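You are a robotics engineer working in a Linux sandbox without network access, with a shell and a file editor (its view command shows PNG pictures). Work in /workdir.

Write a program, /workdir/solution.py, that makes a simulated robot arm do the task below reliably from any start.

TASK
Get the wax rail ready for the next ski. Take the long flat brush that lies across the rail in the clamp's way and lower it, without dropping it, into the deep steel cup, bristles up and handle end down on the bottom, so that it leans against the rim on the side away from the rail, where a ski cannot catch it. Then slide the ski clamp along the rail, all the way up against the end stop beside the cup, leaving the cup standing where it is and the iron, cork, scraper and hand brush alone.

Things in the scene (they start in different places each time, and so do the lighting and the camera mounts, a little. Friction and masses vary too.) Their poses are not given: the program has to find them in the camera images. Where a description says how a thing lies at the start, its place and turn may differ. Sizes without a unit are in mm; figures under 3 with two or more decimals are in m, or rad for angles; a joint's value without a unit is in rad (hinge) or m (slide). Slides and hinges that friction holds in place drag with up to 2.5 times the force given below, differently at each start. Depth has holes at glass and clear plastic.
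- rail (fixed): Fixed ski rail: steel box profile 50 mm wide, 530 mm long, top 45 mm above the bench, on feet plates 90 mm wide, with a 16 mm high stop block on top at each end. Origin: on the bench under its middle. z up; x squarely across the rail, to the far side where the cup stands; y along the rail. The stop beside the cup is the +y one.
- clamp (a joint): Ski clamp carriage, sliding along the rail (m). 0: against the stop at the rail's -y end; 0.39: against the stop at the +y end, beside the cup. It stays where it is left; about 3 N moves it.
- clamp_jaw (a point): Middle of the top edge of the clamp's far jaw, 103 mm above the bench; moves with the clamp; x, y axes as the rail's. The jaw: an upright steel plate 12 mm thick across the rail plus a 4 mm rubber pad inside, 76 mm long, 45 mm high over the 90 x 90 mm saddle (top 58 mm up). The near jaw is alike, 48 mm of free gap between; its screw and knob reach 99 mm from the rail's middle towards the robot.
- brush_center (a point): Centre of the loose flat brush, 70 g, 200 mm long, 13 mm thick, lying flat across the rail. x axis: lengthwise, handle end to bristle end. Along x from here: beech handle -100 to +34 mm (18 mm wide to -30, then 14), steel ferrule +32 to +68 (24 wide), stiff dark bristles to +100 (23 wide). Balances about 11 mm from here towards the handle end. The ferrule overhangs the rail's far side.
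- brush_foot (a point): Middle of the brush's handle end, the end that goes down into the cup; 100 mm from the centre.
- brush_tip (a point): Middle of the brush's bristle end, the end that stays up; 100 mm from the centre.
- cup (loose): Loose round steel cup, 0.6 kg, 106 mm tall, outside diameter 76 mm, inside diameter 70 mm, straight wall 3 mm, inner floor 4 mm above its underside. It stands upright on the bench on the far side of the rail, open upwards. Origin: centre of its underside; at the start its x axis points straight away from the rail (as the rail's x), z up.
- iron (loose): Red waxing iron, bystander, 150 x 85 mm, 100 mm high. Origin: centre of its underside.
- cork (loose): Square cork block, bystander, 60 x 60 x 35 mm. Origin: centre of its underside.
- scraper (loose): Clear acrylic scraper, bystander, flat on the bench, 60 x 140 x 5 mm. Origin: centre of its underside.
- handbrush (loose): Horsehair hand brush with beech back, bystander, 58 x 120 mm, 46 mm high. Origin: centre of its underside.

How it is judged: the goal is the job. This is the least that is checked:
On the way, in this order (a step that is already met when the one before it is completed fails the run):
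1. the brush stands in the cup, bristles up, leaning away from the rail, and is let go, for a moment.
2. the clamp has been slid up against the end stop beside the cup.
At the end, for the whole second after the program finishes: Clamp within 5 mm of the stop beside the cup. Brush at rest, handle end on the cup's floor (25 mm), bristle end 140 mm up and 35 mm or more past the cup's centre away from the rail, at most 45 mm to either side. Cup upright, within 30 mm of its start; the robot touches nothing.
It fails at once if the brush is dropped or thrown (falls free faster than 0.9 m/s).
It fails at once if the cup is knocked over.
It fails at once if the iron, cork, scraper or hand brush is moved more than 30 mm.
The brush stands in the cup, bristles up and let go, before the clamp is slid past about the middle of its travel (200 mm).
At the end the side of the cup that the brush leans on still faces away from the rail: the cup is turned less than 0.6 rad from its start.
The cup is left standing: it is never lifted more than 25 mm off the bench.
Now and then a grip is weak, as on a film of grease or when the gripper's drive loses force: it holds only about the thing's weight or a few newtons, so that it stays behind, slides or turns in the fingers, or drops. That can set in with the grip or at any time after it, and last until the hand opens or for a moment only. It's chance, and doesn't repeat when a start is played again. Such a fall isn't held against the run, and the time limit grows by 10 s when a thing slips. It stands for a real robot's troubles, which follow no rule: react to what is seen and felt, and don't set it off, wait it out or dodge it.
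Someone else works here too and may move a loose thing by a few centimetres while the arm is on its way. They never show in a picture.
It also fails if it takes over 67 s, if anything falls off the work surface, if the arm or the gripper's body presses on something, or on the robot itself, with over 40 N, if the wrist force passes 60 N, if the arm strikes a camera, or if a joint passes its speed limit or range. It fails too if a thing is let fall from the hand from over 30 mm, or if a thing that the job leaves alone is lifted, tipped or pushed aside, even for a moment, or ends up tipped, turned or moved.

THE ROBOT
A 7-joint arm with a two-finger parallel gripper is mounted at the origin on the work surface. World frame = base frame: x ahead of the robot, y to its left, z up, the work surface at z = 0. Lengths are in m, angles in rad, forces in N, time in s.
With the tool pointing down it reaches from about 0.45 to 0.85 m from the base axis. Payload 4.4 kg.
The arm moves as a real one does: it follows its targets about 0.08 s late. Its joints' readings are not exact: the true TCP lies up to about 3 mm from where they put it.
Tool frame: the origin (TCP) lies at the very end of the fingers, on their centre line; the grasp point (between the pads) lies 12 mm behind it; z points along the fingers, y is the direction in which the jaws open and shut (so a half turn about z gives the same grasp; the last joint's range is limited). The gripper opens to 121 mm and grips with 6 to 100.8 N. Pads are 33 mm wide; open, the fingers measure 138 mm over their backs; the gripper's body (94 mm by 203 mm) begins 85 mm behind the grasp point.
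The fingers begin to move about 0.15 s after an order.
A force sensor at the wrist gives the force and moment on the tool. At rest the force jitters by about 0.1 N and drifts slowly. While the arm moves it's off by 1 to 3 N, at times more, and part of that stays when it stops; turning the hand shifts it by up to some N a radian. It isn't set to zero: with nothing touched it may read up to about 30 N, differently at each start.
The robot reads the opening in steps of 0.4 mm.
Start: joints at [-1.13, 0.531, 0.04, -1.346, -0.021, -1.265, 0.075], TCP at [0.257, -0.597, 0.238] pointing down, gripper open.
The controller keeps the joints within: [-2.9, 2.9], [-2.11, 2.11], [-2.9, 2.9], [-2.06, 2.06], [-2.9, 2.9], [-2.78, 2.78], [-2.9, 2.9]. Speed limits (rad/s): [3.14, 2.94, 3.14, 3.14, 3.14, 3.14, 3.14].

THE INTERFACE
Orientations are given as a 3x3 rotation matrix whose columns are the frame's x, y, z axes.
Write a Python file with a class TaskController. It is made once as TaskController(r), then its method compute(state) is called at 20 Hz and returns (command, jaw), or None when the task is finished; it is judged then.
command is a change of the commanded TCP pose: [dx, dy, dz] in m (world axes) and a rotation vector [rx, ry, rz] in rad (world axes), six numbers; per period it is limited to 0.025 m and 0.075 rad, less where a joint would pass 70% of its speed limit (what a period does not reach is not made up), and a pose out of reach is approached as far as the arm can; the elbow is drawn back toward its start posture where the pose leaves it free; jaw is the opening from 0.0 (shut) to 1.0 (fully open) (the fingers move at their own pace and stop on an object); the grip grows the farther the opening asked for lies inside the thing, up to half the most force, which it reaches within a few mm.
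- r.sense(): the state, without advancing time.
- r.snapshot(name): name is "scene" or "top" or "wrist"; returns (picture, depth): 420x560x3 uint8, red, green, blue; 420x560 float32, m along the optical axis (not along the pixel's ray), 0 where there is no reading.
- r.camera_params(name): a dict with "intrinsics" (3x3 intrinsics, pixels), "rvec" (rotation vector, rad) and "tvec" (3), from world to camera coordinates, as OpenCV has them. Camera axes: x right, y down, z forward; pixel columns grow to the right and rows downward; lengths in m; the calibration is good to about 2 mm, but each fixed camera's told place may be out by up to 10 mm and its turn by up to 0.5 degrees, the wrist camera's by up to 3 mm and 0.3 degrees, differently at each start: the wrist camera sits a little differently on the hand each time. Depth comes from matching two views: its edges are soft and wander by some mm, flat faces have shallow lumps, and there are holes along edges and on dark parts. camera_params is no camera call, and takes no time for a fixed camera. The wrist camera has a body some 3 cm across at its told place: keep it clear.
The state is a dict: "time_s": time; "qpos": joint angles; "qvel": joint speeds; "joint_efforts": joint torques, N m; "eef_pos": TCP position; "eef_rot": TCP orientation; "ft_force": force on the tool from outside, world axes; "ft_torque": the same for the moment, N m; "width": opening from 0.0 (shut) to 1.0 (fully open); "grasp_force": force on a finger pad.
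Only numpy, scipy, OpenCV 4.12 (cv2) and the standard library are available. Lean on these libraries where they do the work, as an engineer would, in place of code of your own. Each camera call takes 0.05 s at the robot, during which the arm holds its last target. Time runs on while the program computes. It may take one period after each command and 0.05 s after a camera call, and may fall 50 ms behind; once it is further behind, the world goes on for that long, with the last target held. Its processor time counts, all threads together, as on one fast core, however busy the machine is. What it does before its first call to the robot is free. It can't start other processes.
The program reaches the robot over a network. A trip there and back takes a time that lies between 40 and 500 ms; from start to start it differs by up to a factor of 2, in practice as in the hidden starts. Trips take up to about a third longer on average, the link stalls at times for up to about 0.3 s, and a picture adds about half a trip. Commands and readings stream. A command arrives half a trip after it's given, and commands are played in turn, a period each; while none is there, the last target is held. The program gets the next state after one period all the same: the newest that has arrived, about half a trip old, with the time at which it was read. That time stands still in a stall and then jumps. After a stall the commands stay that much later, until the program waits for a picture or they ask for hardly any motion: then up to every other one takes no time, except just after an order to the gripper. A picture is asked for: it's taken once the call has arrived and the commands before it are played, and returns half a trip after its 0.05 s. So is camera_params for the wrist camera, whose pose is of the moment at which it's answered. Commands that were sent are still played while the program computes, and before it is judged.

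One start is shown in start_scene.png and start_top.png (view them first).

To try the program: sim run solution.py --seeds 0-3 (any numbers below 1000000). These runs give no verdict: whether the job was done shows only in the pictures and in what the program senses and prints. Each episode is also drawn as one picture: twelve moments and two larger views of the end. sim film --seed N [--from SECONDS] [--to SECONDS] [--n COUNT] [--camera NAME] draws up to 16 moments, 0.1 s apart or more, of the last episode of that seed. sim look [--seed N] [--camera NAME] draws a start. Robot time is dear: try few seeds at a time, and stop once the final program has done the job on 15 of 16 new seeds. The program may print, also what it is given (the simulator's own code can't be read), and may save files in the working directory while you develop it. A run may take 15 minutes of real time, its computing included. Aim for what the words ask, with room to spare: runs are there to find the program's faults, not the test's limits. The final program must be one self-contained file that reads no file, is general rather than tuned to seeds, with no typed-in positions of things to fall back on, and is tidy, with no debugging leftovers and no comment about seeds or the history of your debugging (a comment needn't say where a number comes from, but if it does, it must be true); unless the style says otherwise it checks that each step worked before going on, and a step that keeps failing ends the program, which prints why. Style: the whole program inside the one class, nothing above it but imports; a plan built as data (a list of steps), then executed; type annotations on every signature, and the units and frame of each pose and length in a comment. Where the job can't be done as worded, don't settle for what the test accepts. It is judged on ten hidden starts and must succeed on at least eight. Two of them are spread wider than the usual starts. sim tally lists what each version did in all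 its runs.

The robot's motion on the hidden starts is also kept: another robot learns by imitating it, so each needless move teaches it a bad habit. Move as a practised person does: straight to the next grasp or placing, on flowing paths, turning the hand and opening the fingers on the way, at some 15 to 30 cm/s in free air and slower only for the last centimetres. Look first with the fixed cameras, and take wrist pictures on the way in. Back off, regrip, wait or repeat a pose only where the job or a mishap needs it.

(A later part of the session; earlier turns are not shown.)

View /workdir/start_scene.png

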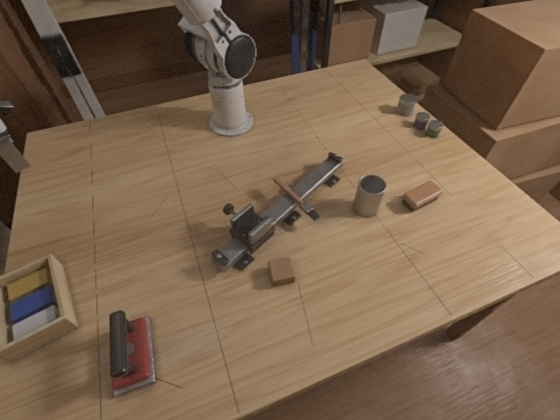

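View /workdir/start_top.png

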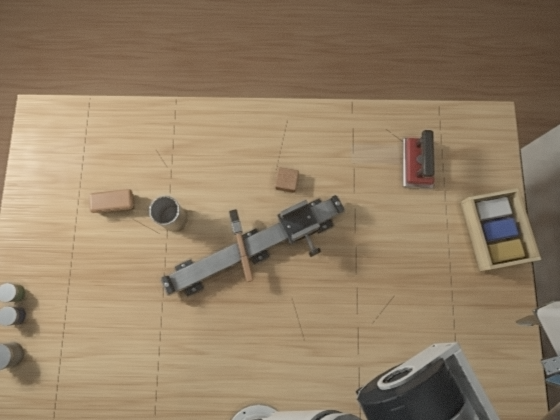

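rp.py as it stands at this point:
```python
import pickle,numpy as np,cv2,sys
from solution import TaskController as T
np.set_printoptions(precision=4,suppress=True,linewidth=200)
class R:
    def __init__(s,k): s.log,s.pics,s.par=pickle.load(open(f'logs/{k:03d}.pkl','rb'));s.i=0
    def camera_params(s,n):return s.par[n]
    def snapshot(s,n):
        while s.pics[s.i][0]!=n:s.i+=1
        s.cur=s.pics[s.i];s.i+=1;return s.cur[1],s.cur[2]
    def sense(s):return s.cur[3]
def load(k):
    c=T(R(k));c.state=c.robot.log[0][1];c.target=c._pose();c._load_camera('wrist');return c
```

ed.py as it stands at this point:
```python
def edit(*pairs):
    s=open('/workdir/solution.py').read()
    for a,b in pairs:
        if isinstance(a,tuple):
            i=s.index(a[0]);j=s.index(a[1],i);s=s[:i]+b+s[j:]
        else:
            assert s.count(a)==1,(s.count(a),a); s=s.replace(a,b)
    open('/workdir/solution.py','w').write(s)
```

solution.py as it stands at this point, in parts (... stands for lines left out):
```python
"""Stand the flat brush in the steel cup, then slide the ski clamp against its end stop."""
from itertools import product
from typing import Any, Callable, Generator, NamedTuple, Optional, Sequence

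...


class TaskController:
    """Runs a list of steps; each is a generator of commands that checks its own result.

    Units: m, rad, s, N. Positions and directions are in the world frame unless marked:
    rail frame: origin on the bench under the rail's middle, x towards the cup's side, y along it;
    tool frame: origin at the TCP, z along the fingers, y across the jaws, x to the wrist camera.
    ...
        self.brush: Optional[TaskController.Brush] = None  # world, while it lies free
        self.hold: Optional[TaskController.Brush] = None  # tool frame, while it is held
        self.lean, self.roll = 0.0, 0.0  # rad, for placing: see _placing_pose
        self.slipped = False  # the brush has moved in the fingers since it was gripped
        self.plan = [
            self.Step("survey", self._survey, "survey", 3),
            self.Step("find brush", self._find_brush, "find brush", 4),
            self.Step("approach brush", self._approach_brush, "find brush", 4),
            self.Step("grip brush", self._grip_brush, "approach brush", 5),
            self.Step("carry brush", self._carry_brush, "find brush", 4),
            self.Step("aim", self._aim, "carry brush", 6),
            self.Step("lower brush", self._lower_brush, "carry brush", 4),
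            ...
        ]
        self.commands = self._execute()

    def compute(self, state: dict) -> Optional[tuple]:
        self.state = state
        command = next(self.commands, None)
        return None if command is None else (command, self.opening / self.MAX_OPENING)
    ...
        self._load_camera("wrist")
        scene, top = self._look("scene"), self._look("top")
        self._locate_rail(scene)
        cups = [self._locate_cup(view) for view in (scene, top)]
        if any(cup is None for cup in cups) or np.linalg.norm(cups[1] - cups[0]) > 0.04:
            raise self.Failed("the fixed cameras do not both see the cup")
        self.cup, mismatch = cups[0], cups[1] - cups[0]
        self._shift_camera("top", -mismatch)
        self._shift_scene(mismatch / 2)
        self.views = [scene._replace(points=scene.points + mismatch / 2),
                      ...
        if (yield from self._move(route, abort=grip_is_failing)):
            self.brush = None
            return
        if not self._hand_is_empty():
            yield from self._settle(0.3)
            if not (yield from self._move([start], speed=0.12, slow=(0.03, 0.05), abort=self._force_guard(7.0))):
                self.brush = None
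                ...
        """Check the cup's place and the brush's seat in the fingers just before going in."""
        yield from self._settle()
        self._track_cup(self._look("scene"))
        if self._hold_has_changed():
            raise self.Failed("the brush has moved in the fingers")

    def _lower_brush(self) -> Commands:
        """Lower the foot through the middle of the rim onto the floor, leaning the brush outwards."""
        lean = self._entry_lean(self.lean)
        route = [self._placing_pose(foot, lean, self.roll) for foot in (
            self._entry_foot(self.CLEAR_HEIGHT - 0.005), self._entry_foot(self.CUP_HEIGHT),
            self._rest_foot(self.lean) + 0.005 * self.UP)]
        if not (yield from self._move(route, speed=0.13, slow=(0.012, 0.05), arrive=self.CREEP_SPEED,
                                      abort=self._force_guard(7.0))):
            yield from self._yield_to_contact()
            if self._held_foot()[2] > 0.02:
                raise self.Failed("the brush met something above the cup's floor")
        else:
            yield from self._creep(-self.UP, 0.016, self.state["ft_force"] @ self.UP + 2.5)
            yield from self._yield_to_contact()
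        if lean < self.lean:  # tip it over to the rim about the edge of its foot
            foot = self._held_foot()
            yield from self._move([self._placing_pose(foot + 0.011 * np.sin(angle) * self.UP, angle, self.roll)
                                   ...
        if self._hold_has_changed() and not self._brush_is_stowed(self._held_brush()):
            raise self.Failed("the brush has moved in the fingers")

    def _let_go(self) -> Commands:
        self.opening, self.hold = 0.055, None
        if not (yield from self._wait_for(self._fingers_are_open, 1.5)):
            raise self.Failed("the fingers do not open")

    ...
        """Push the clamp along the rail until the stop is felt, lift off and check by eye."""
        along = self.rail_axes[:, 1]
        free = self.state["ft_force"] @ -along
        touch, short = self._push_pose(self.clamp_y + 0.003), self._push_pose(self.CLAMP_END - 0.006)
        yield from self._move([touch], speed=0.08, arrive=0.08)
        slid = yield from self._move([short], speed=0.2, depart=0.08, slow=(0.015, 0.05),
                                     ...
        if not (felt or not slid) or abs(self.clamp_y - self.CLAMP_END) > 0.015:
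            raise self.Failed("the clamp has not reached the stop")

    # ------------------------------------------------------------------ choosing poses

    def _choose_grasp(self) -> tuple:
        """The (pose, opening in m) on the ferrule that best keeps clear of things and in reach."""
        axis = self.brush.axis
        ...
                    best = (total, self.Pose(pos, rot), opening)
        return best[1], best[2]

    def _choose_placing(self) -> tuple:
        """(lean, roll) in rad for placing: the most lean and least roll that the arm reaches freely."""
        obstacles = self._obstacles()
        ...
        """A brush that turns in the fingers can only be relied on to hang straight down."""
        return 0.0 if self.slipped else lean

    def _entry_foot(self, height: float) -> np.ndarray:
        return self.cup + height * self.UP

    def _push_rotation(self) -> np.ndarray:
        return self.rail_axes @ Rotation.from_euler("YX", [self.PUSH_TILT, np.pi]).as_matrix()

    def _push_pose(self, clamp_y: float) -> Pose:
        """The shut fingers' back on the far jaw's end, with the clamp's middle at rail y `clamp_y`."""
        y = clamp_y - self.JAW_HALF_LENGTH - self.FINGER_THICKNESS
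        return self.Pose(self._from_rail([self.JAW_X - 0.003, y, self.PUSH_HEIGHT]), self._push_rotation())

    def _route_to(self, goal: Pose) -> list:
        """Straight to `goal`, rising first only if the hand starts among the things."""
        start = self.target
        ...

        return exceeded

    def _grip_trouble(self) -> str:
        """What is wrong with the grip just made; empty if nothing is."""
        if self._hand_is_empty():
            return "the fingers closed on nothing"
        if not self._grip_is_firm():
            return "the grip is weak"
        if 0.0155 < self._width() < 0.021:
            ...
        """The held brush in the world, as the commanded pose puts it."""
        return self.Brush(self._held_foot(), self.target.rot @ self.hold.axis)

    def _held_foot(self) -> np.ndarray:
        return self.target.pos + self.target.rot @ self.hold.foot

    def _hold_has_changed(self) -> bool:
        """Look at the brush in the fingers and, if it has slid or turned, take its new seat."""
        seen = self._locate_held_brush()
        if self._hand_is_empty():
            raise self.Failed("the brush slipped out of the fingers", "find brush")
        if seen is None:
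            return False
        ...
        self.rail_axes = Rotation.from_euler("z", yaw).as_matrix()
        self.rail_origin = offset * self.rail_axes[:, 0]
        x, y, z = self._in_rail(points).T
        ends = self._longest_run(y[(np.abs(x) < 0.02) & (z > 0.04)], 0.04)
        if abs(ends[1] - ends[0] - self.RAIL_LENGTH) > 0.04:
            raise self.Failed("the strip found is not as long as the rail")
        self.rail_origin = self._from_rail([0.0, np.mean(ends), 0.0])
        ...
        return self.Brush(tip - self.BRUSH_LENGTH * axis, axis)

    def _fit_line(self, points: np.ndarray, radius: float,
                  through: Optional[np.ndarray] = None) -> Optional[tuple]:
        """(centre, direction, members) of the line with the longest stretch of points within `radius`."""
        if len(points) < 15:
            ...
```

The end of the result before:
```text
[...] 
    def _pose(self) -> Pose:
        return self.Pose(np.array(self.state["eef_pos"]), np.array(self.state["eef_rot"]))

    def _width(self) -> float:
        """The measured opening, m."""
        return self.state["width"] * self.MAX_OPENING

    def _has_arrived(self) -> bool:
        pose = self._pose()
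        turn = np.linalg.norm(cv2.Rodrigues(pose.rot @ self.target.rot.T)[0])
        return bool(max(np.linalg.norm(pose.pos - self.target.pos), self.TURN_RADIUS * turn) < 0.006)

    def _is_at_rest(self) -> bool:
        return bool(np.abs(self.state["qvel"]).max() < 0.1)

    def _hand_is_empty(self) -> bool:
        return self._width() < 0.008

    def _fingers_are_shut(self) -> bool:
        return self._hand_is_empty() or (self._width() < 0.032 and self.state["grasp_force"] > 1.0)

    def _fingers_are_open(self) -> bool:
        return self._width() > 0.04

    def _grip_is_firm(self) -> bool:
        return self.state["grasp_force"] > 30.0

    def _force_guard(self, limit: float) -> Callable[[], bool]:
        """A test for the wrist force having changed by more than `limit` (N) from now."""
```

```bash
cd /workdir; export OMP_NUM_THREADS=1 OPENBLAS_NUM_THREADS=1; cat > t10.py <<'E'
from rp import *
import os
out=[]
for k in range(len(os.listdir('logs'))):
    c=load(k);c._survey();out.append(np.r_[c.rail_origin[:2],c.clamp_y,c.cup[:2]])
if sys.argv[1]=='a':np.save('ref.npy',out)
else:print(abs(np.array(out)-np.load('ref.npy')).max(0),(np.array(out)-np.load('ref.npy')).mean(0))
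E
python3 t10.py a; python3 - <<'E'
from ed import edit
edit(
('"""Stand the flat brush in the steel cup, then slide the ski clamp against its end stop."""\n',''),
('''    """Runs a list of steps; each is a generator of commands that checks its own result.

''','''    """Stands the flat brush in the steel cup, then slides the ski clamp against its end stop.

    The plan is a list of steps. Each yields the robot's commands and checks its own result;
    one that fails sends the program back to an earlier step, a limited number of times.

'''),
(('        cups = [self._locate_cup','        self._shift_camera("top"'),'''        self.cup, from_top = self._locate_cup(scene), self._locate_cup(top)
        if self.cup is None:
            raise self.Failed("the cup is not in sight")
        agree = from_top is not None and np.linalg.norm(from_top - self.cup) < 0.04
        mismatch = from_top - self.cup if agree else np.zeros(3)  # both cameras meet halfway
'''),
('''        ends = self._longest_run(y[(np.abs(x) < 0.02) & (z > 0.04)], 0.04)
''','''        first, last = self._longest_run(y[view.smooth & (np.abs(x) < 0.045) & (z > 0.036)], 0.02)
        ends = y[(np.abs(x) < 0.02) & (z > 0.04) & (y > first - 0.015) & (y < last + 0.015)]
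        ends = (ends.min(), ends.max())
'''),
('''        if self._hold_has_changed():
            raise self.Failed("the brush has moved in the fingers")

''','''        if self._hold_has_changed():
            foot, axis = self._held_brush()
            lean = self._entry_lean(self.lean)
            if (np.linalg.norm(foot - self._entry_foot(self.CLEAR_HEIGHT)) > 0.018
                    or axis @ self.rail_axes @ [np.sin(lean), 0.0, np.cos(lean)] < np.cos(0.15)):
                raise self.Failed("the brush has moved in the fingers")

'''),
('''        if not (yield from self._move(route, speed=0.13, slow=(0.012, 0.05), arrive=self.CREEP_SPEED,
                                      abort=self._force_guard(7.0))):
            yield from self._yield_to_contact()
            if self._held_foot()[2] > 0.02:
                raise self.Failed("the brush met something above the cup's floor")
        else:
            yield from self._creep(-self.UP, 0.016, self.state["ft_force"] @ self.UP + 2.5)
            yield from self._yield_to_contact()
''','''        blocked = self._force_guard(7.0)

        def trouble() -> bool:
            return blocked() or self._hand_is_empty()

        if (yield from self._move(route, speed=0.13, slow=(0.012, 0.05), arrive=self.CREEP_SPEED, abort=trouble)):
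            yield from self._creep(-self.UP, 0.016, self.state["ft_force"] @ self.UP + 2.5)
        yield from self._yield_to_contact()
        self._require_brush_in_hand()
        if self._held_foot()[2] > 0.02:
            raise self.Failed("the brush met something above the cup's floor")
'''),
('''        if self._hand_is_empty():
            raise self.Failed("the brush slipped out of the fingers", "find brush")
        if seen''','''        self._require_brush_in_hand()
        if seen'''),
("    def _grip_trouble",'''    def _require_brush_in_hand(self) -> None:
        if self._hand_is_empty():
            raise self.Failed("the brush slipped out of the fingers", "find brush")

    def _grip_trouble'''),
(('''        if not self._hand_is_empty():
            yield from self._settle(0.3)''',"    def _aim"),'''        self._require_brush_in_hand()
        yield from self._settle(0.3)
        if not (yield from self._move([start], speed=0.12, slow=(0.03, 0.05), abort=self._force_guard(7.0))):
            self.brush = None
            yield from self._yield_to_contact()
            raise self.Failed("the brush cannot be put back; going on", "carry brush")
        yield from self._let_go()
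        raise self.Failed("the grip went weak; the brush is put back")

'''),
('self._carry_brush, "find brush", 4','self._carry_brush, "approach brush", 4'),
('''    def _let_go(self) -> Commands:
''','''    def _let_go(self) -> Commands:
        """Open the fingers just wide enough to draw them off the brush."""
'''),
(("        touch, short =","    # ------------------------------------------------------------------ choosing"),'''        touch = self._push_pose(min(self.clamp_y + 0.003, self.CLAMP_END - 0.025))
        yield from self._move([touch], speed=0.08, arrive=0.08)
        stopped = not (yield from self._move(
            [self._push_pose(self.CLAMP_END - 0.006)], speed=0.2, depart=0.08, slow=(0.015, 0.05),
            arrive=self.CREEP_SPEED, abort=self._force_guard(28.0)))
        if not stopped:
            drag = np.clip(self.state["ft_force"] @ -along - free, 5.0, 10.0)
            stopped = yield from self._creep(along, 0.035, free + drag + 5.5)
        self.clamp_y = self._in_rail(self._pose().pos)[1] + self.FINGER_THICKNESS + self.JAW_HALF_LENGTH
        yield from self._move([self.Pose(self.target.pos - back * along + up * self.UP, self.target.rot)
                               for back, up in ((0.016, 0.0), (0.026, 0.015), (0.03, 0.065))], speed=0.2)
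        self.clamp_y = self._locate_clamp(self._look("scene"))
        if not stopped or abs(self.clamp_y - self.CLAMP_END) > 0.015:
            raise self.Failed("the clamp has not reached the stop")

'''),
("def _choose_grasp(self) -> tuple:","def _choose_grasp(self) -> tuple[Pose, float]:"),
("def _choose_placing(self) -> tuple:","def _choose_placing(self) -> tuple[float, float]:"),
("-> Optional[tuple]:\n        self.state","-> Optional[tuple[np.ndarray, float]]:\n        self.state"),
("def _route_to(self, goal: Pose) -> list:","def _route_to(self, goal: Pose) -> list[Pose]:"),
('''    def _entry_foot(self, height: float) -> np.ndarray:
''','''    def _entry_foot(self, height: float) -> np.ndarray:
        """The point (m, world) on the cup's axis at `height` above the bench."""
'''),
('''    def _push_rotation(self) -> np.ndarray:
''','''    def _push_rotation(self) -> np.ndarray:
        """The tool's axes (world) for pushing: pointing down, the jaws' axis along the rail."""
'''),
('''    def _held_foot(self) -> np.ndarray:
''','''    def _held_foot(self) -> np.ndarray:
        """The held brush's foot; m, world."""
'''),
("  # the brush has moved in the fingers since it","  # the brush has turned in the fingers since it"),
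)
E
python3 t10.py b; cat > t11.py <<'E'
from rp import *
import os
bad=0
for k in range(17,len(os.listdir('logs'))):
    c=load(k);c._survey();list(c._find_brush());b0=c.brush;w=c._look('wrist');s=c._look('scene');c._track_cup(s);cup=c.cup;ref=c._locate_brush([w],b0)
    for d in([.04,0,0],[-.04,0,0],[0,.045,0],[0,-.045,0]):
        b=c._locate_brush([w],b0._replace(foot=b0.foot+d));u=c._locate_cup(s,cup+d)
        if b is None or np.linalg.norm(b.foot-ref.foot)>.004 or np.linalg.norm(u-cup)>.002: print(k,d,b,ref,u-cup);bad+=1
print('bad',bad)
E
python3 t11.py; sed -n '520,$p' solution.py
```

```text
        return bool(np.abs(self.state["qvel"]).max() < 0.1)

    def _hand_is_empty(self) -> bool:
        return self._width() < 0.008

    def _fingers_are_shut(self) -> bool:
        return self._hand_is_empty() or (self._width() < 0.032 and self.state["grasp_force"] > 1.0)

    def _fingers_are_open(self) -> bool:
        return self._width() > 0.04

    def _grip_is_firm(self) -> bool:
        return self.state["grasp_force"] > 30.0

    def _force_guard(self, limit: float) -> Callable[[], bool]:
        """A test for the wrist force having changed by more than `limit` (N) from now."""
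        before = np.array(self.state["ft_force"])

        def exceeded() -> bool:
            return bool(np.linalg.norm(self.state["ft_force"] - before) > limit)

        return exceeded

    def _require_brush_in_hand(self) -> None:
        if self._hand_is_empty():
            raise self.Failed("the brush slipped out of the fingers", "find brush")

    def _grip_trouble(self) -> str:
        """What is wrong with the grip just made; empty if nothing is."""
        if self._hand_is_empty():
            return "the fingers closed on nothing"
        if not self._grip_is_firm():
            return "the grip is weak"
        if 0.0155 < self._width() < 0.021:
            return "the fingers hold the handle"
        if not 0.0228 < self._width() < 0.026:  # not squarely across the ferrule
            self.hold = self._locate_held_brush() or self.hold
            if not 0.135 < (self.GRASP_POINT - self.hold.foot) @ self.hold.axis < 0.185:
                return "the fingers missed the ferrule"
        return ""

    def _held_brush(self) -> Brush:
        """The held brush in the world, as the commanded pose puts it."""
        return self.Brush(self._held_foot(), self.target.rot @ self.hold.axis)

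    def _held_foot(self) -> np.ndarray:
        """The held brush's foot; m, world."""
        return self.target.pos + self.target.rot @ self.hold.foot

    def _hold_has_changed(self) -> bool:
        """Look at the brush in the fingers and, if it has slid or turned, take its new seat."""
        seen = self._locate_held_brush()
        self._require_brush_in_hand()
        if seen is None:
            return False
        turn = np.arccos(np.clip(seen.axis @ self.hold.axis, -1, 1))
        slide = (seen.foot - self.hold.foot + self.BRUSH_LENGTH * (seen.axis - self.hold.axis)) @ seen.axis
        if turn < 0.07 and abs(slide) < 0.007:
            self.hold = self.Brush(self.hold.foot + self.FERRULE * (self.hold.axis - seen.axis), seen.axis)
            return False
        self.hold, self.slipped = seen, self.slipped or turn > 0.15
        return True

    def _brush_is_stowed(self, brush: Brush) -> bool:
        """Standing in the cup, with the tip well out on the side away from the rail."""
        x, y, z = (brush.foot + self.BRUSH_LENGTH * brush.axis - self.cup) @ self.rail_axes
        return bool(brush.axis[2] > 0.7 and 0.042 < x < 0.11 and abs(y) < 0.037 and 0.15 < z < 0.21)

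    # ------------------------------------------------------------------ vision

    def _look(self, camera: str, steepest: float = 3.0) -> View:
        """Take a picture and turn it into points, with the bench levelled to z = 0.

        steepest: the slope of the depth beyond which a point counts as lying on an edge.
        """
        first = camera not in self.mounts
        if first:
            self._load_camera(camera)
        picture, depth = self.robot.snapshot(camera)
        self.state = self.robot.sense()
        rot, eye = self.mounts[camera]
        if camera == "wrist":
            hand = self._pose()
            rot, eye = hand.rot @ rot, hand.pos + hand.rot @ eye
        rays, focal = self.rays[camera]
        stride = 2 if camera == "wrist" else 1
        patch = np.ones((3, 3), np.uint8)
        relief = cv2.dilate(depth, patch) - cv2.erode(np.where(depth > 0, depth, 9).astype("f4"), patch)
        pick = np.s_[::stride, ::stride]
        depth = depth[pick].ravel()
        points = (rays[pick].reshape(-1, 3) * depth[:, None]) @ rot.T.astype("f4") + eye.astype("f4")
        x, y, z = points.T
        inside = (depth > 0) & (x > 0.2) & (x < 0.95) & (np.abs(y) < 0.55)
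        on_bench = np.nonzero(inside & (np.abs(z) < 0.025))[0][::9]
        bench = points[on_bench]
        if camera != "wrist" and first:
            turn, drop = self._level(bench - eye)
            self.mounts[camera] = (turn @ rot, np.append(eye[:2], -drop))
            points = (points - eye) @ turn.T + self.mounts[camera][1]
            eye = self.mounts[camera][1]
        elif camera == "wrist" and self.hold is None and len(bench) > 100:
            points[:, 2] -= np.median(bench[:, 2])
        keep = inside & (points[:, 2] > 0.007) & (points[:, 2] < (0.5 if camera == "wrist" else 0.215))
        smooth = relief[pick].ravel()[keep] < 2 * steepest * depth[keep] / focal
        warmth = (picture[pick][..., 0].astype("f4") - picture[pick][..., 2]).ravel()
        wood = max(np.median(warmth[on_bench] if len(on_bench) > 100 else warmth), 5.0)
        return self.View(points[keep].astype(float), smooth, warmth[keep] / wood, eye)

    def _load_camera(self, camera: str) -> None:
        """Read a camera's calibration; for the wrist camera the arm must be at rest."""
        params = self.robot.camera_params(camera)
        matrix = np.asarray(params["intrinsics"])
        rot = cv2.Rodrigues(np.asarray(params["rvec"], float))[0].T
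        eye = -rot @ np.asarray(params["tvec"], float).ravel()
        if camera == "wrist":
            hand = self._pose()
            rot, eye = hand.rot.T @ rot, (eye - hand.pos) @ hand.rot
        row, column = np.mgrid[:420, :560].astype("f4")
        rays = np.dstack([(column - matrix[0, 2]) / matrix[0, 0], (row - matrix[1, 2]) / matrix[1, 1],
                          np.ones_like(row)])
        self.rays[camera] = (rays.astype("f4"), matrix[0, 0])
        self.mounts[camera] = (rot, eye)

    def _level(self, bench: np.ndarray) -> tuple:
        """The (rotation, height in m) that make bench points, given from the camera, level."""
        terms = np.column_stack([bench[:, :2], np.ones(len(bench))])
        near = np.ones(len(bench), bool)
        for tolerance in (0.01, 0.005, 0.005):
            plane = np.linalg.lstsq(terms[near], bench[near, 2], rcond=None)[0]
            near = np.abs(terms @ plane - bench[:, 2]) < tolerance
        return Rotation.from_rotvec([-plane[1], plane[0], 0.0]).as_matrix(), plane[2]

    def _shift_camera(self, camera: str, shift: np.ndarray) -> None:
        rot, eye = self.mounts[camera]
        self.mounts[camera] = (rot, eye + shift)

    def _shift_scene(self, shift: np.ndarray) -> None:
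        """Move both fixed cameras, and all that they have found, by `shift` (m, world)."""
        for camera in ("scene", "top"):
            self._shift_camera(camera, shift)
        self.rail_origin = self.rail_origin + shift
        self.cup = self.cup + shift
        self.clutter = self.clutter + shift

    def _align_fixed_cameras(self, wrist: View) -> None:
        """Take out the fixed cameras' mounting error: the wrist camera sees the same cup better."""
        points = wrist.points[wrist.smooth]
        wall = points[(points[:, 2] > 0.012) & (points[:, 2] < self.CUP_HEIGHT - 0.008)
                      & (np.linalg.norm(points[:, :2] - self.cup[:2], axis=1) < self.CUP_OUTER + 0.018)]
        centre = self._fit_cup(wall, self.cup, wrist.eye, 1.1)
        if centre is not None and np.linalg.norm(centre - self.cup) < 0.022:
            self._shift_scene(centre - self.cup)

    def _locate_rail(self, view: View) -> None:
        """The place where most points at the rail's height fit the rail's outline."""
        points = view.points
        top = points[view.smooth & (np.abs(points[:, 2] - self.RAIL_TOP) < 0.006), :2]
        cell, cells = 0.005, 240
        middle = np.median(top, axis=0) if len(top) else np.zeros(2)
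        best = (0.0, 0.0, 0.0)
        for yaw in np.arange(-1.2, 1.2, 0.02):
            axes = np.array([[np.cos(yaw), -np.sin(yaw)], [np.sin(yaw), np.cos(yaw)]])
            row, column = np.clip((top - middle) @ axes / cell + cells / 2, 0, cells - 1).astype(int).T
            grid = np.bincount(row * cells + column, minlength=cells ** 2).reshape(cells, cells).astype("f4")
            counts = cv2.boxFilter(grid, -1, (round(self.RAIL_LENGTH / cell), 7), normalize=False)
            _, count, _, (_, row) = cv2.minMaxLoc(counts)
            best = max(best, (count, yaw, middle @ axes[:, 0] + (row + 0.5 - cells / 2) * cell))
        count, yaw, offset = best
        if count < 300:
            raise self.Failed("the rail is not in sight")
        self.rail_axes = Rotation.from_euler("z", yaw).as_matrix()
        self.rail_origin = offset * self.rail_axes[:, 0]
        x, y, z = self._in_rail(points).T
        first, last = self._longest_run(y[view.smooth & (np.abs(x) < 0.045) & (z > 0.036)], 0.02)
        ends = y[(np.abs(x) < 0.02) & (z > 0.04) & (y > first - 0.015) & (y < last + 0.015)]
        ends = (ends.min(), ends.max())
        if abs(ends[1] - ends[0] - self.RAIL_LENGTH) > 0.04:
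            raise self.Failed("the strip found is not as long as the rail")
        self.rail_origin = self._from_rail([0.0, np.mean(ends), 0.0])
        self.clamp_y = self._locate_clamp(view)
        for _ in range(2):
            self._refine_rail(view)

    def _refine_rail(self, view: View) -> None:
        """Turn and shift the rail frame so that the rail's far side lies where `view` has it."""
        x, y, z = self._in_rail(view.points).T
        side = ((np.abs(x - self.RAIL_HALF_WIDTH) < 0.018) & (z > 0.016) & (z < 0.036)
                & (np.abs(y) < 0.25) & (np.abs(y - self.clamp_y) > 0.06))
        if side.sum() < 100 or y[side].std() < 0.06:
            return
        dx, dy, x0, y0 = cv2.fitLine(np.column_stack([x[side], y[side]]).astype("f4"),
                                     cv2.DIST_WELSCH, 0.004, 1e-4, 1e-4).ravel()
        self.rail_origin = self._from_rail([x0 - y0 * dx / dy - self.RAIL_HALF_WIDTH, 0.0, 0.0])
        self.rail_axes = self.rail_axes @ Rotation.from_euler("z", -np.arctan(dx / dy)).as_matrix()

    def _locate_clamp(self, view: View) -> float:
        """Rail y (m) of the clamp's middle, from the -y end of its jaws, the end that is pushed."""
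        x, y, z = self._in_rail(view.points[view.smooth]).T
        jaws = y[(np.abs(x) < 0.055) & (np.abs(y) < 0.26) & (z > 0.07) & (z < 0.11)]
        first, last = self._longest_run(jaws, 0.012)
        jaws = jaws[(jaws >= first) & (jaws <= last)]
        if len(jaws) < 20:
            raise self.Failed("the clamp is not in sight")
        return float(np.percentile(jaws, 3) + self.JAW_HALF_LENGTH)

    def _track_cup(self, view: View) -> None:
        """Follow the cup if it has been moved; while it is hidden, it is taken to stand where it did."""
        cup = self._locate_cup(view, self.cup)
        if cup is not None:
            self.cup = cup

    def _locate_cup(self, view: View, near: Optional[np.ndarray] = None) -> Optional[np.ndarray]:
        """The cup's centre (m, world): a hollow ring beyond the rail, or close to `near`."""
        points = view.points[(view.points[:, 2] > 0.055) & (view.points[:, 2] < self.CUP_HEIGHT + 0.004)]
        if near is None:
            x, y, _ = self._in_rail(points).T
            points = points[(x > 0.055) & (x < 0.36) & (y > -0.1) & (y < 0.42)]
        else:
            points = points[np.linalg.norm((points - near)[:, :2], axis=1) < 0.12]
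        if len(points) < 40:
            return None
        cell = 0.003  # m
        corner = points[:, :2].min(axis=0) - 0.04
        index = ((points[:, :2] - corner) / cell).astype(int)
        grid = np.zeros(index.max(axis=0) + 15, "f4")
        grid[tuple(index.T)] = 1
        radius = np.hypot(*np.mgrid[-18:19, -18:19]) * cell
        ring = np.where(np.abs(radius - self.CUP_INNER - 0.001) < 0.005, 1.0, -0.3 * (radius < 0.054))
        votes = cv2.filter2D(grid, -1, ring, borderType=cv2.BORDER_CONSTANT)
        guess = np.append(corner + (np.array(np.unravel_index(votes.argmax(), votes.shape)) + 0.5) * cell, 0)
        wall = view.points[(view.points[:, 2] > 0.03) & (view.points[:, 2] < self.CUP_HEIGHT - 0.012)]
        wall = wall[np.abs(np.linalg.norm((wall - guess)[:, :2], axis=1) - self.CUP_INNER) < 0.011]
        return self._fit_cup(wall, guess, view.eye, 2.5)

    def _fit_cup(self, wall: np.ndarray, guess: np.ndarray, eye: np.ndarray, arc: float) -> Optional[np.ndarray]:
        """The cup's centre (m, world) from points on its wall, if they cover `arc` rad of it."""
        if len(wall) < 40:
            return None
        outside = np.sum((wall - guess)[:, :2] * (eye - wall)[:, :2], axis=1) > 0
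        radius = np.where(outside, self.CUP_OUTER, self.CUP_INNER)

        def misfit(centre: np.ndarray) -> np.ndarray:
            return np.linalg.norm(wall[:, :2] - centre, axis=1) - radius

        fit = least_squares(misfit, guess[:2], loss="cauchy", f_scale=0.002)
        x, y = (wall[np.abs(fit.fun) < 0.003, :2] - fit.x).T
        covered = 0.15 * len(np.unique(np.round(np.arctan2(y, x) / 0.15)))
        return np.append(fit.x, 0.0) if covered > arc else None

    def _loose(self, view: View, with_clutter: bool = False) -> np.ndarray:
        """Per point: on none of rail, clamp, cup and hand, nor (unless `with_clutter`) the bystanders."""
        loose = view.smooth.copy()
        points = view.points[loose]
        off_cup = ((np.linalg.norm((points - self.cup)[:, :2], axis=1) > self.CUP_OUTER + 0.012)
                   | (points[:, 2] > self.CUP_HEIGHT + 0.008))
        free = off_cup & self._off_hand(points) & (self._gap(self._in_rail(points), self._rail_boxes()) > 0.006)
        if not with_clutter:
            free[free] = np.isinf(cKDTree(self.clutter).query(points[free], distance_upper_bound=0.01)[0])
        loose[loose] = free
        return loose

    def _off_hand(self, points: np.ndarray) -> np.ndarray:
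        """Per point: clear of the fingers, the gripper's body and the wrist."""
        hand = self._pose()
        local = (points - hand.pos) @ hand.rot
        return ((self._gap(local, self._finger_boxes(self._width())) > 0.012)
                & (self._gap(local, self.ARM_END_BOXES) > 0.03))

    def _locate_standing_brush(self, views: Sequence[View]) -> Optional[Brush]:
        """The brush (world) if it stands in the cup: from its tip, the highest thing there, and the rim."""
        points = np.vstack([view.points for view in views]) - self.cup
< truncated lines 272-288 >
... = [self._loose(view) for view in views]
        points = np.vstack([view.points[mask] for view, mask in zip(views, masks)])
        warmth = np.concatenate([view.warmth[mask] for view, mask in zip(views, masks)])
        keep = points[:, 2] < 0.215
        if near is not None:
            keep &= self._distance_to(near, points) < 0.07
        keep[keep] = self._crowded(points[keep])
        points, warmth = points[keep], warmth[keep]
        line = self._fit_line(points, 0.015)
        if line is None:
            return None
        centre, axis, on = line
        along, warmth = (points[on] - centre) @ axis, warmth[on]
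        if abs(axis[2]) > 0.7:  # standing: only the upper end is in sight
            sign = np.sign(axis[2])
            end = np.percentile(sign * along, 99.5)
        else:
            hint = 0.0 if near is None else axis @ near.axis
            score, end, sign = max(self._match_brush(sign * along, warmth, sign * hint) + (sign,)
                                   for sign in (1, -1))
            if score < (20 if near is None else 10):
                return None
        axis = sign * axis
        tip = centre + end * axis
        if abs(axis[2]) < 0.08:  # lying flat
            tip[2], axis = centre[2], self._unit(axis * [1, 1, 0])
        tip = tip - self.BRUSH_HALF_THICKNESS * self._unit(self.UP - axis[2] * axis)
        return self.Brush(tip - self.BRUSH_LENGTH * axis, axis)

    def _match_brush(self, along: np.ndarray, warmth: np.ndarray, bonus: float) -> tuple:
        """(score, tip's place in m) for a brush that points towards greater `along`.

        Slides the pattern of warm beech and grey ferrule and bristles over the points.
        """
        low, high = np.percentile(along, [0.5, 99.5])
        bins = np.round(along / 0.005)
        places = np.unique(bins)
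        grey = np.clip([(self.BEECH_WARMTH - np.median(warmth[bins == place])) / 0.3 for place in places], -1, 1)
        tips = np.append([high, low + self.BRUSH_LENGTH], np.arange(low + 0.03, high + self.BRUSH_LENGTH, 0.003))
        behind = tips[:, None] - 0.005 * places
        on_brush = (behind > -0.004) & (behind < self.BRUSH_LENGTH + 0.004)
        scores = np.where(on_brush, np.where(behind < self.HEAD_LENGTH, grey, -grey), -0.5).sum(axis=1)
        scores[:2] += [4.0, 2.5]  # an end that is in sight marks the place better than the colours do
        return float(scores.max() + 2 * bonus), float(tips[scores.argmax()])

    def _locate_held_brush(self) -> Optional[Brush]:
        """The brush (tool frame) from the strip of it that the wrist camera sees between the fingers."""
        view = self._look("wrist", steepest=8.0)
        hand = self._pose()
        local = (view.points - hand.pos) @ hand.rot
        grasp = self.GRASP_POINT
        off_cup = ((np.linalg.norm((view.points - self.cup)[:, :2], axis=1) > self.CUP_OUTER + 0.01)
                   | (view.points[:, 2] > self.CUP_HEIGHT + 0.005))
        strip = local[(np.abs(local[:, 1]) < 0.005) & (local[:, 2] > -0.085) & view.smooth & off_cup
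                      & (np.linalg.norm(local - grasp, axis=1) < 0.11)
                      & (self._gap(self._in_rail(view.points), self._rail_boxes()) > 0.006)] * [1, 0, 1]
        sight = self._unit((self.mounts["wrist"][1] - grasp) * [1, 0, 1])
        line = self._fit_line(strip, 0.002, through=grasp)
        if line is None:  # no long face in sight: the brush points at the camera
            end = strip[np.linalg.norm(np.cross(strip - grasp, sight), axis=1) < 0.016]
            if len(end) < 15:
                return None
            tip = end[end @ sight > np.percentile(end @ sight, 90) - 0.004].mean(axis=0)
            axis = self._unit(self._unit(tip - grasp) + sight)
            return self.Brush(tip - self.BRUSH_LENGTH * axis, axis)
        centre, axis, _ = line
        axis = axis * np.sign(axis @ (sight + [0.3, 0.0, 0.0]))
        inwards = np.cross(axis, [0.0, 1.0, 0.0])
        inwards *= np.sign(inwards @ (centre - self.mounts["wrist"][1]))
        along, depth = ((strip - centre) @ np.column_stack([axis, inwards])).T
        tip = self._longest_run(along[np.abs(depth - 0.005) < 0.012], 0.012)[1]
        face = (np.abs(depth) < 0.0025) & (along < tip - 0.004)
        depth = depth - self.BRISTLE_STEP * (along > tip - self.BRISTLE_LENGTH)
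        if face.sum() < 15:
            return None
        slope, offset = np.polyfit(along[face] - tip, depth[face], 1)
        tip = centre + tip * axis + (offset + self.BRUSH_HALF_THICKNESS) * inwards
        axis = self._unit(axis + slope * inwards)
        return self.Brush(tip - self.BRUSH_LENGTH * axis, axis)

    def _fit_line(self, points: np.ndarray, radius: float,
                  through: Optional[np.ndarray] = None) -> Optional[tuple]:
        """(centre, direction, members) of the line with the longest stretch of points within `radius`."""
        if len(points) < 15:
            return None
        sample = points[self.rng.permutation(len(points))[:500]]
        first, second = sample[self.rng.integers(len(sample), size=(2, 200))]
        length = np.linalg.norm(second - first, axis=1)
        axes = (second - first) / np.maximum(length, 1e-6)[:, None]
        usable = length > 0.015
        if through is not None:
            usable &= np.linalg.norm(np.cross(through - first, axes), axis=1) < 0.028
        if not usable.any():
            return None
        first, axes = first[usable], axes[usable]
        offsets = sample[None] - first[:, None]
        along = np.einsum("lpk,lk->lp", offsets, axes)
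        near = (np.sum(offsets ** 2, axis=2) - along ** 2 < (0.7 * radius) ** 2) & (np.abs(along) < 0.2)
        covered = np.zeros((len(first), 81), bool)  # 5 mm bins along each line
        covered[np.nonzero(near)[0], np.round(along[near] / 0.005).astype(int) + 40] = True
        best = np.argmax(covered.sum(axis=1) + 10 * near.mean(axis=1))
        centre, axis = first[best], axes[best]
        for _ in range(4):
            along = (points - centre) @ axis
            on = np.linalg.norm(points - centre - np.outer(along, axis), axis=1) < radius
            low, high = self._longest_run(along[on], 0.075)
            on &= (along >= low) & (along <= high)
            if on.sum() < 15 or high - low < 0.025:
                return None
            axis, centre = cv2.fitLine(points[on].astype("f4"), cv2.DIST_L2, 0, 0.01, 0.01
                                       ).reshape(2, 3).astype(float)
        return centre, axis, on

    # ------------------------------------------------------------------ motion

    def _move(self, route: Sequence[Pose], speed: float = FREE_SPEED, depart: float = 0.0,
              arrive: float = 0.0, slow: tuple = (0.0, FREE_SPEED), shut_after: float = np.inf,
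              abort: Optional[Callable[[], bool]] = None) -> Motion:
        """Follow a smooth curve that rounds the poses of `route` and ends on the last.

        speed, depart, arrive: m/s on the way and at the two ends; slow: (length in m, speed in m/s)
        of the last stretch; shut_after: m of path after which the fingers are shut.
        """
        control = np.array([self._encode(pose) for pose in [self.target, *route]])
        degree = min(2, len(route))
        knots = np.pad(np.linspace(0, 1, len(control) - degree + 1), degree, "edge")
        path = BSpline(knots, control, degree)(np.linspace(0, 1, 240))
        change = np.diff(path, axis=0)
        steps = np.maximum(np.linalg.norm(change[:, :3], axis=1),
                           self.TURN_RADIUS * np.linalg.norm(change[:, 3:], axis=1)) + 1e-9
        distance = np.append(0.0, np.cumsum(steps))
        bend = np.linalg.norm(np.diff(change[:, :3] / steps[:, None], axis=0), axis=1) / steps[1:]  # 1/m
        limit = np.sqrt(2 * self.ACCELERATION / np.pad(bend + 1e-6, 1, "edge")).clip(0.05, speed)
        limit[distance > distance[-1] - slow[0]] = min(slow[1], speed)
        limit[0], limit[-1] = depart, arrive
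        reachable = limit ** 2 + 2 * self.ACCELERATION * np.abs(distance[:, None] - distance)
        pace = np.sqrt(reachable.min(axis=1))
        times = np.append(0.0, np.cumsum(2 * steps / (pace[1:] + pace[:-1])))
        for time in np.linspace(0, times[-1], max(round(times[-1] / self.PERIOD), 1) + 1)[1:]:
            if abort is not None and abort():
                return False
            if np.interp(time, times, distance) > shut_after:
                self.opening = 0.0
            yield self._command(self._decode(np.array([np.interp(time, times, x) for x in path.T])))
        return True

    def _creep(self, direction: np.ndarray, distance: float, force: float) -> Motion:
        """Go slowly along `direction`, at most `distance`, until the reading against it passes `force`."""
        stride = self.CREEP_SPEED * self.PERIOD
        for _ in range(round(distance / stride)):
            if self.state["ft_force"] @ -direction > force:
                return True
            yield self._command(self.Pose(self.target.pos + stride * direction, self.target.rot))
        yield from self._settle(0.2)
        return bool(self.state["ft_force"] @ -direction > force)

    def _yield_to_contact(self) -> Commands:
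        """Take the load off after a contact."""
        yield from self._move([self._pose()])

    def _settle(self, least: float = 0.0) -> Commands:
        """Wait, for `least` s or more, until the arm has all but caught up with the commands.

        What the controller has dropped at a joint's limit is made up, once.
        """
        goal = self.target
        for _ in range(round(least / self.PERIOD)):
            yield np.zeros(6)
        for last_try in (False, True):
            yield from self._wait_for(self._has_arrived, 0.8)
            if self._has_arrived():
                return
            yield from self._wait_for(self._is_at_rest, 1.5)
            self.target = self._pose()
            if not last_try:
                yield from self._move([goal])

    def _wait_for(self, condition: Callable[[], bool], timeout: float) -> Motion:
        start = self.state["time_s"]
        while not condition():
            if self.state["time_s"] - start > timeout:
                return False
            yield np.zeros(6)
        return True

    def _command(self, pose: Pose) -> np.ndarray:
        """The change (m, rad, world axes) that makes `pose` the commanded one."""
        turn = Rotation.from_matrix(pose.rot @ self.target.rot.T).as_rotvec()
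        command = np.append(pose.pos - self.target.pos, turn)
        self.target = pose
        return command

    def _blend(self, first: Pose, second: Pose, share: float) -> Pose:
        return self._decode((1 - share) * self._encode(first) + share * self._encode(second))

    def _encode(self, pose: Pose) -> np.ndarray:
        """[x, y, z, tilt about x, tilt about y, yaw]: blending these stays in the last joint's range."""
        hinge = np.cross(-self.UP, pose.rot[:, 2])
        tilt = self._unit(hinge) * np.arctan2(np.linalg.norm(hinge), -pose.rot[2, 2])
        heading = Rotation.from_rotvec(-tilt).apply(pose.rot[:, 0])
        bearing = np.arctan2(pose.pos[1], pose.pos[0])
        yaw = bearing + self._wrap(np.arctan2(heading[1], heading[0]) - bearing)
        return np.r_[pose.pos, tilt[:2], yaw]

    def _decode(self, code: np.ndarray) -> Pose:
        rot = Rotation.from_rotvec([code[3], code[4], 0.0]) * Rotation.from_euler("ZX", [code[5], np.pi])
        return self.Pose(code[:3], rot.as_matrix())

    # ------------------------------------------------------------------ geometry

    def _in_rail(self, points: np.ndarray) -> np.ndarray:
        return (points - self.rail_origin) @ self.rail_axes

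    def _from_rail(self, points: Sequence) -> np.ndarray:
        return np.asarray(points) @ self.rail_axes.T + self.rail_origin

    def _rail_boxes(self) -> np.ndarray:
        """Rail and clamp as boxes, m, rail frame."""
        return np.vstack([self.RAIL_BOXES, self.CLAMP_BOXES + [[0, self.clamp_y, 0], [0, 0, 0]]])

    def _finger_boxes(self, opening: float) -> np.ndarray:
        """The two fingers as boxes, m, tool frame."""
        y, half = (opening + self.FINGER_THICKNESS) / 2, self.FINGER_THICKNESS / 2
        return np.array([[[0, side * y, -0.05], [self.PAD_HALF_WIDTH, half, 0.05]] for side in (-1, 1)])

    def _finger_sweep(self, opening: float) -> np.ndarray:
        """The box that the fingers sweep as they close from `opening`; m, tool frame."""
        return np.array([[[0, 0, -0.05], [self.PAD_HALF_WIDTH, opening / 2 + self.FINGER_THICKNESS, 0.05]]])

    def _distance_to(self, brush: Brush, points: np.ndarray) -> np.ndarray:
        """Per point: the distance (m) from the brush's centre line."""
        along = np.clip((points - brush.foot) @ brush.axis, 0, self.BRUSH_LENGTH)
        return np.linalg.norm(points - brush.foot - np.outer(along, brush.axis), axis=1)

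    def _centred(self, brush: Brush) -> Brush:
        """A brush (tool frame) as the closing fingers leave it: in the plane midway between them."""
        axis = self._unit(brush.axis * [1, 0, 1])
        ferrule = (brush.foot + self.FERRULE * brush.axis) * [1, 0, 1]
        return self.Brush(ferrule - self.FERRULE * axis, axis)

    @staticmethod
    def _gap(points: np.ndarray, boxes: np.ndarray) -> np.ndarray:
        """Per point: how far (m) outside the nearest box, axis by axis; negative inside."""
        x, y, z = points.T
        return np.minimum.reduce([
            np.maximum.reduce([np.abs(x - cx) - dx, np.abs(y - cy) - dy, np.abs(z - cz) - dz])
            for (cx, cy, cz), (dx, dy, dz) in boxes])

    @staticmethod
    def _crowded(points: np.ndarray) -> np.ndarray:
        """Per point: has neighbours enough to be part of a surface rather than a speckle."""
        return np.isfinite(cKDTree(points).query(points, k=[9], distance_upper_bound=0.009)[0][:, 0])

    @staticmethod
    def _longest_run(values: np.ndarray, gap: float) -> tuple:
        """First and last of the fullest run of values that has no hole wider than `gap`."""
        values = np.sort(values)
        run = max(np.split(values, np.nonzero(np.diff(values) > gap)[0] + 1), key=len)
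        return (run[0], run[-1]) if len(run) else (0.0, 0.0)

    @staticmethod
    def _unit(vector: np.ndarray) -> np.ndarray:
        return vector / max(np.linalg.norm(vector), 1e-9)

    @staticmethod
    def _wrap(angle: float) -> float:
        return (angle + np.pi) % (2 * np.pi) - np.pi
Traceback (most recent call last):
  File "/workdir/t10.py", line 5, in <module>
    c=load(k);c._survey();out.append(np.r_[c.rail_origin[:2],c.clamp_y,c.cup[:2]])
              ~~~~~~~~~^^
  File "/workdir/solution.py", line 171, in _survey
    self._locate_rail(scene)
    ~~~~~~~~~~~~~~~~~^^^^^^^
  File "/workdir/solution.py", line 697, in _locate_rail
    raise self.Failed("the strip found is not as long as the rail")
solution.TaskController.Failed: the strip found is not as long as the rail
Traceback (most recent call last):
  File "/workdir/t11.py", line 8, in <module>
    if b is None or np.linalg.norm(b.foot-ref.foot)>.004 or np.linalg.norm(u-cup)>.002: print(k,d,b,ref,u-cup);bad+=1
                                                                           ~^~~~
TypeError: unsupported operand type(s) for -: 'NoneType' and 'float'
```

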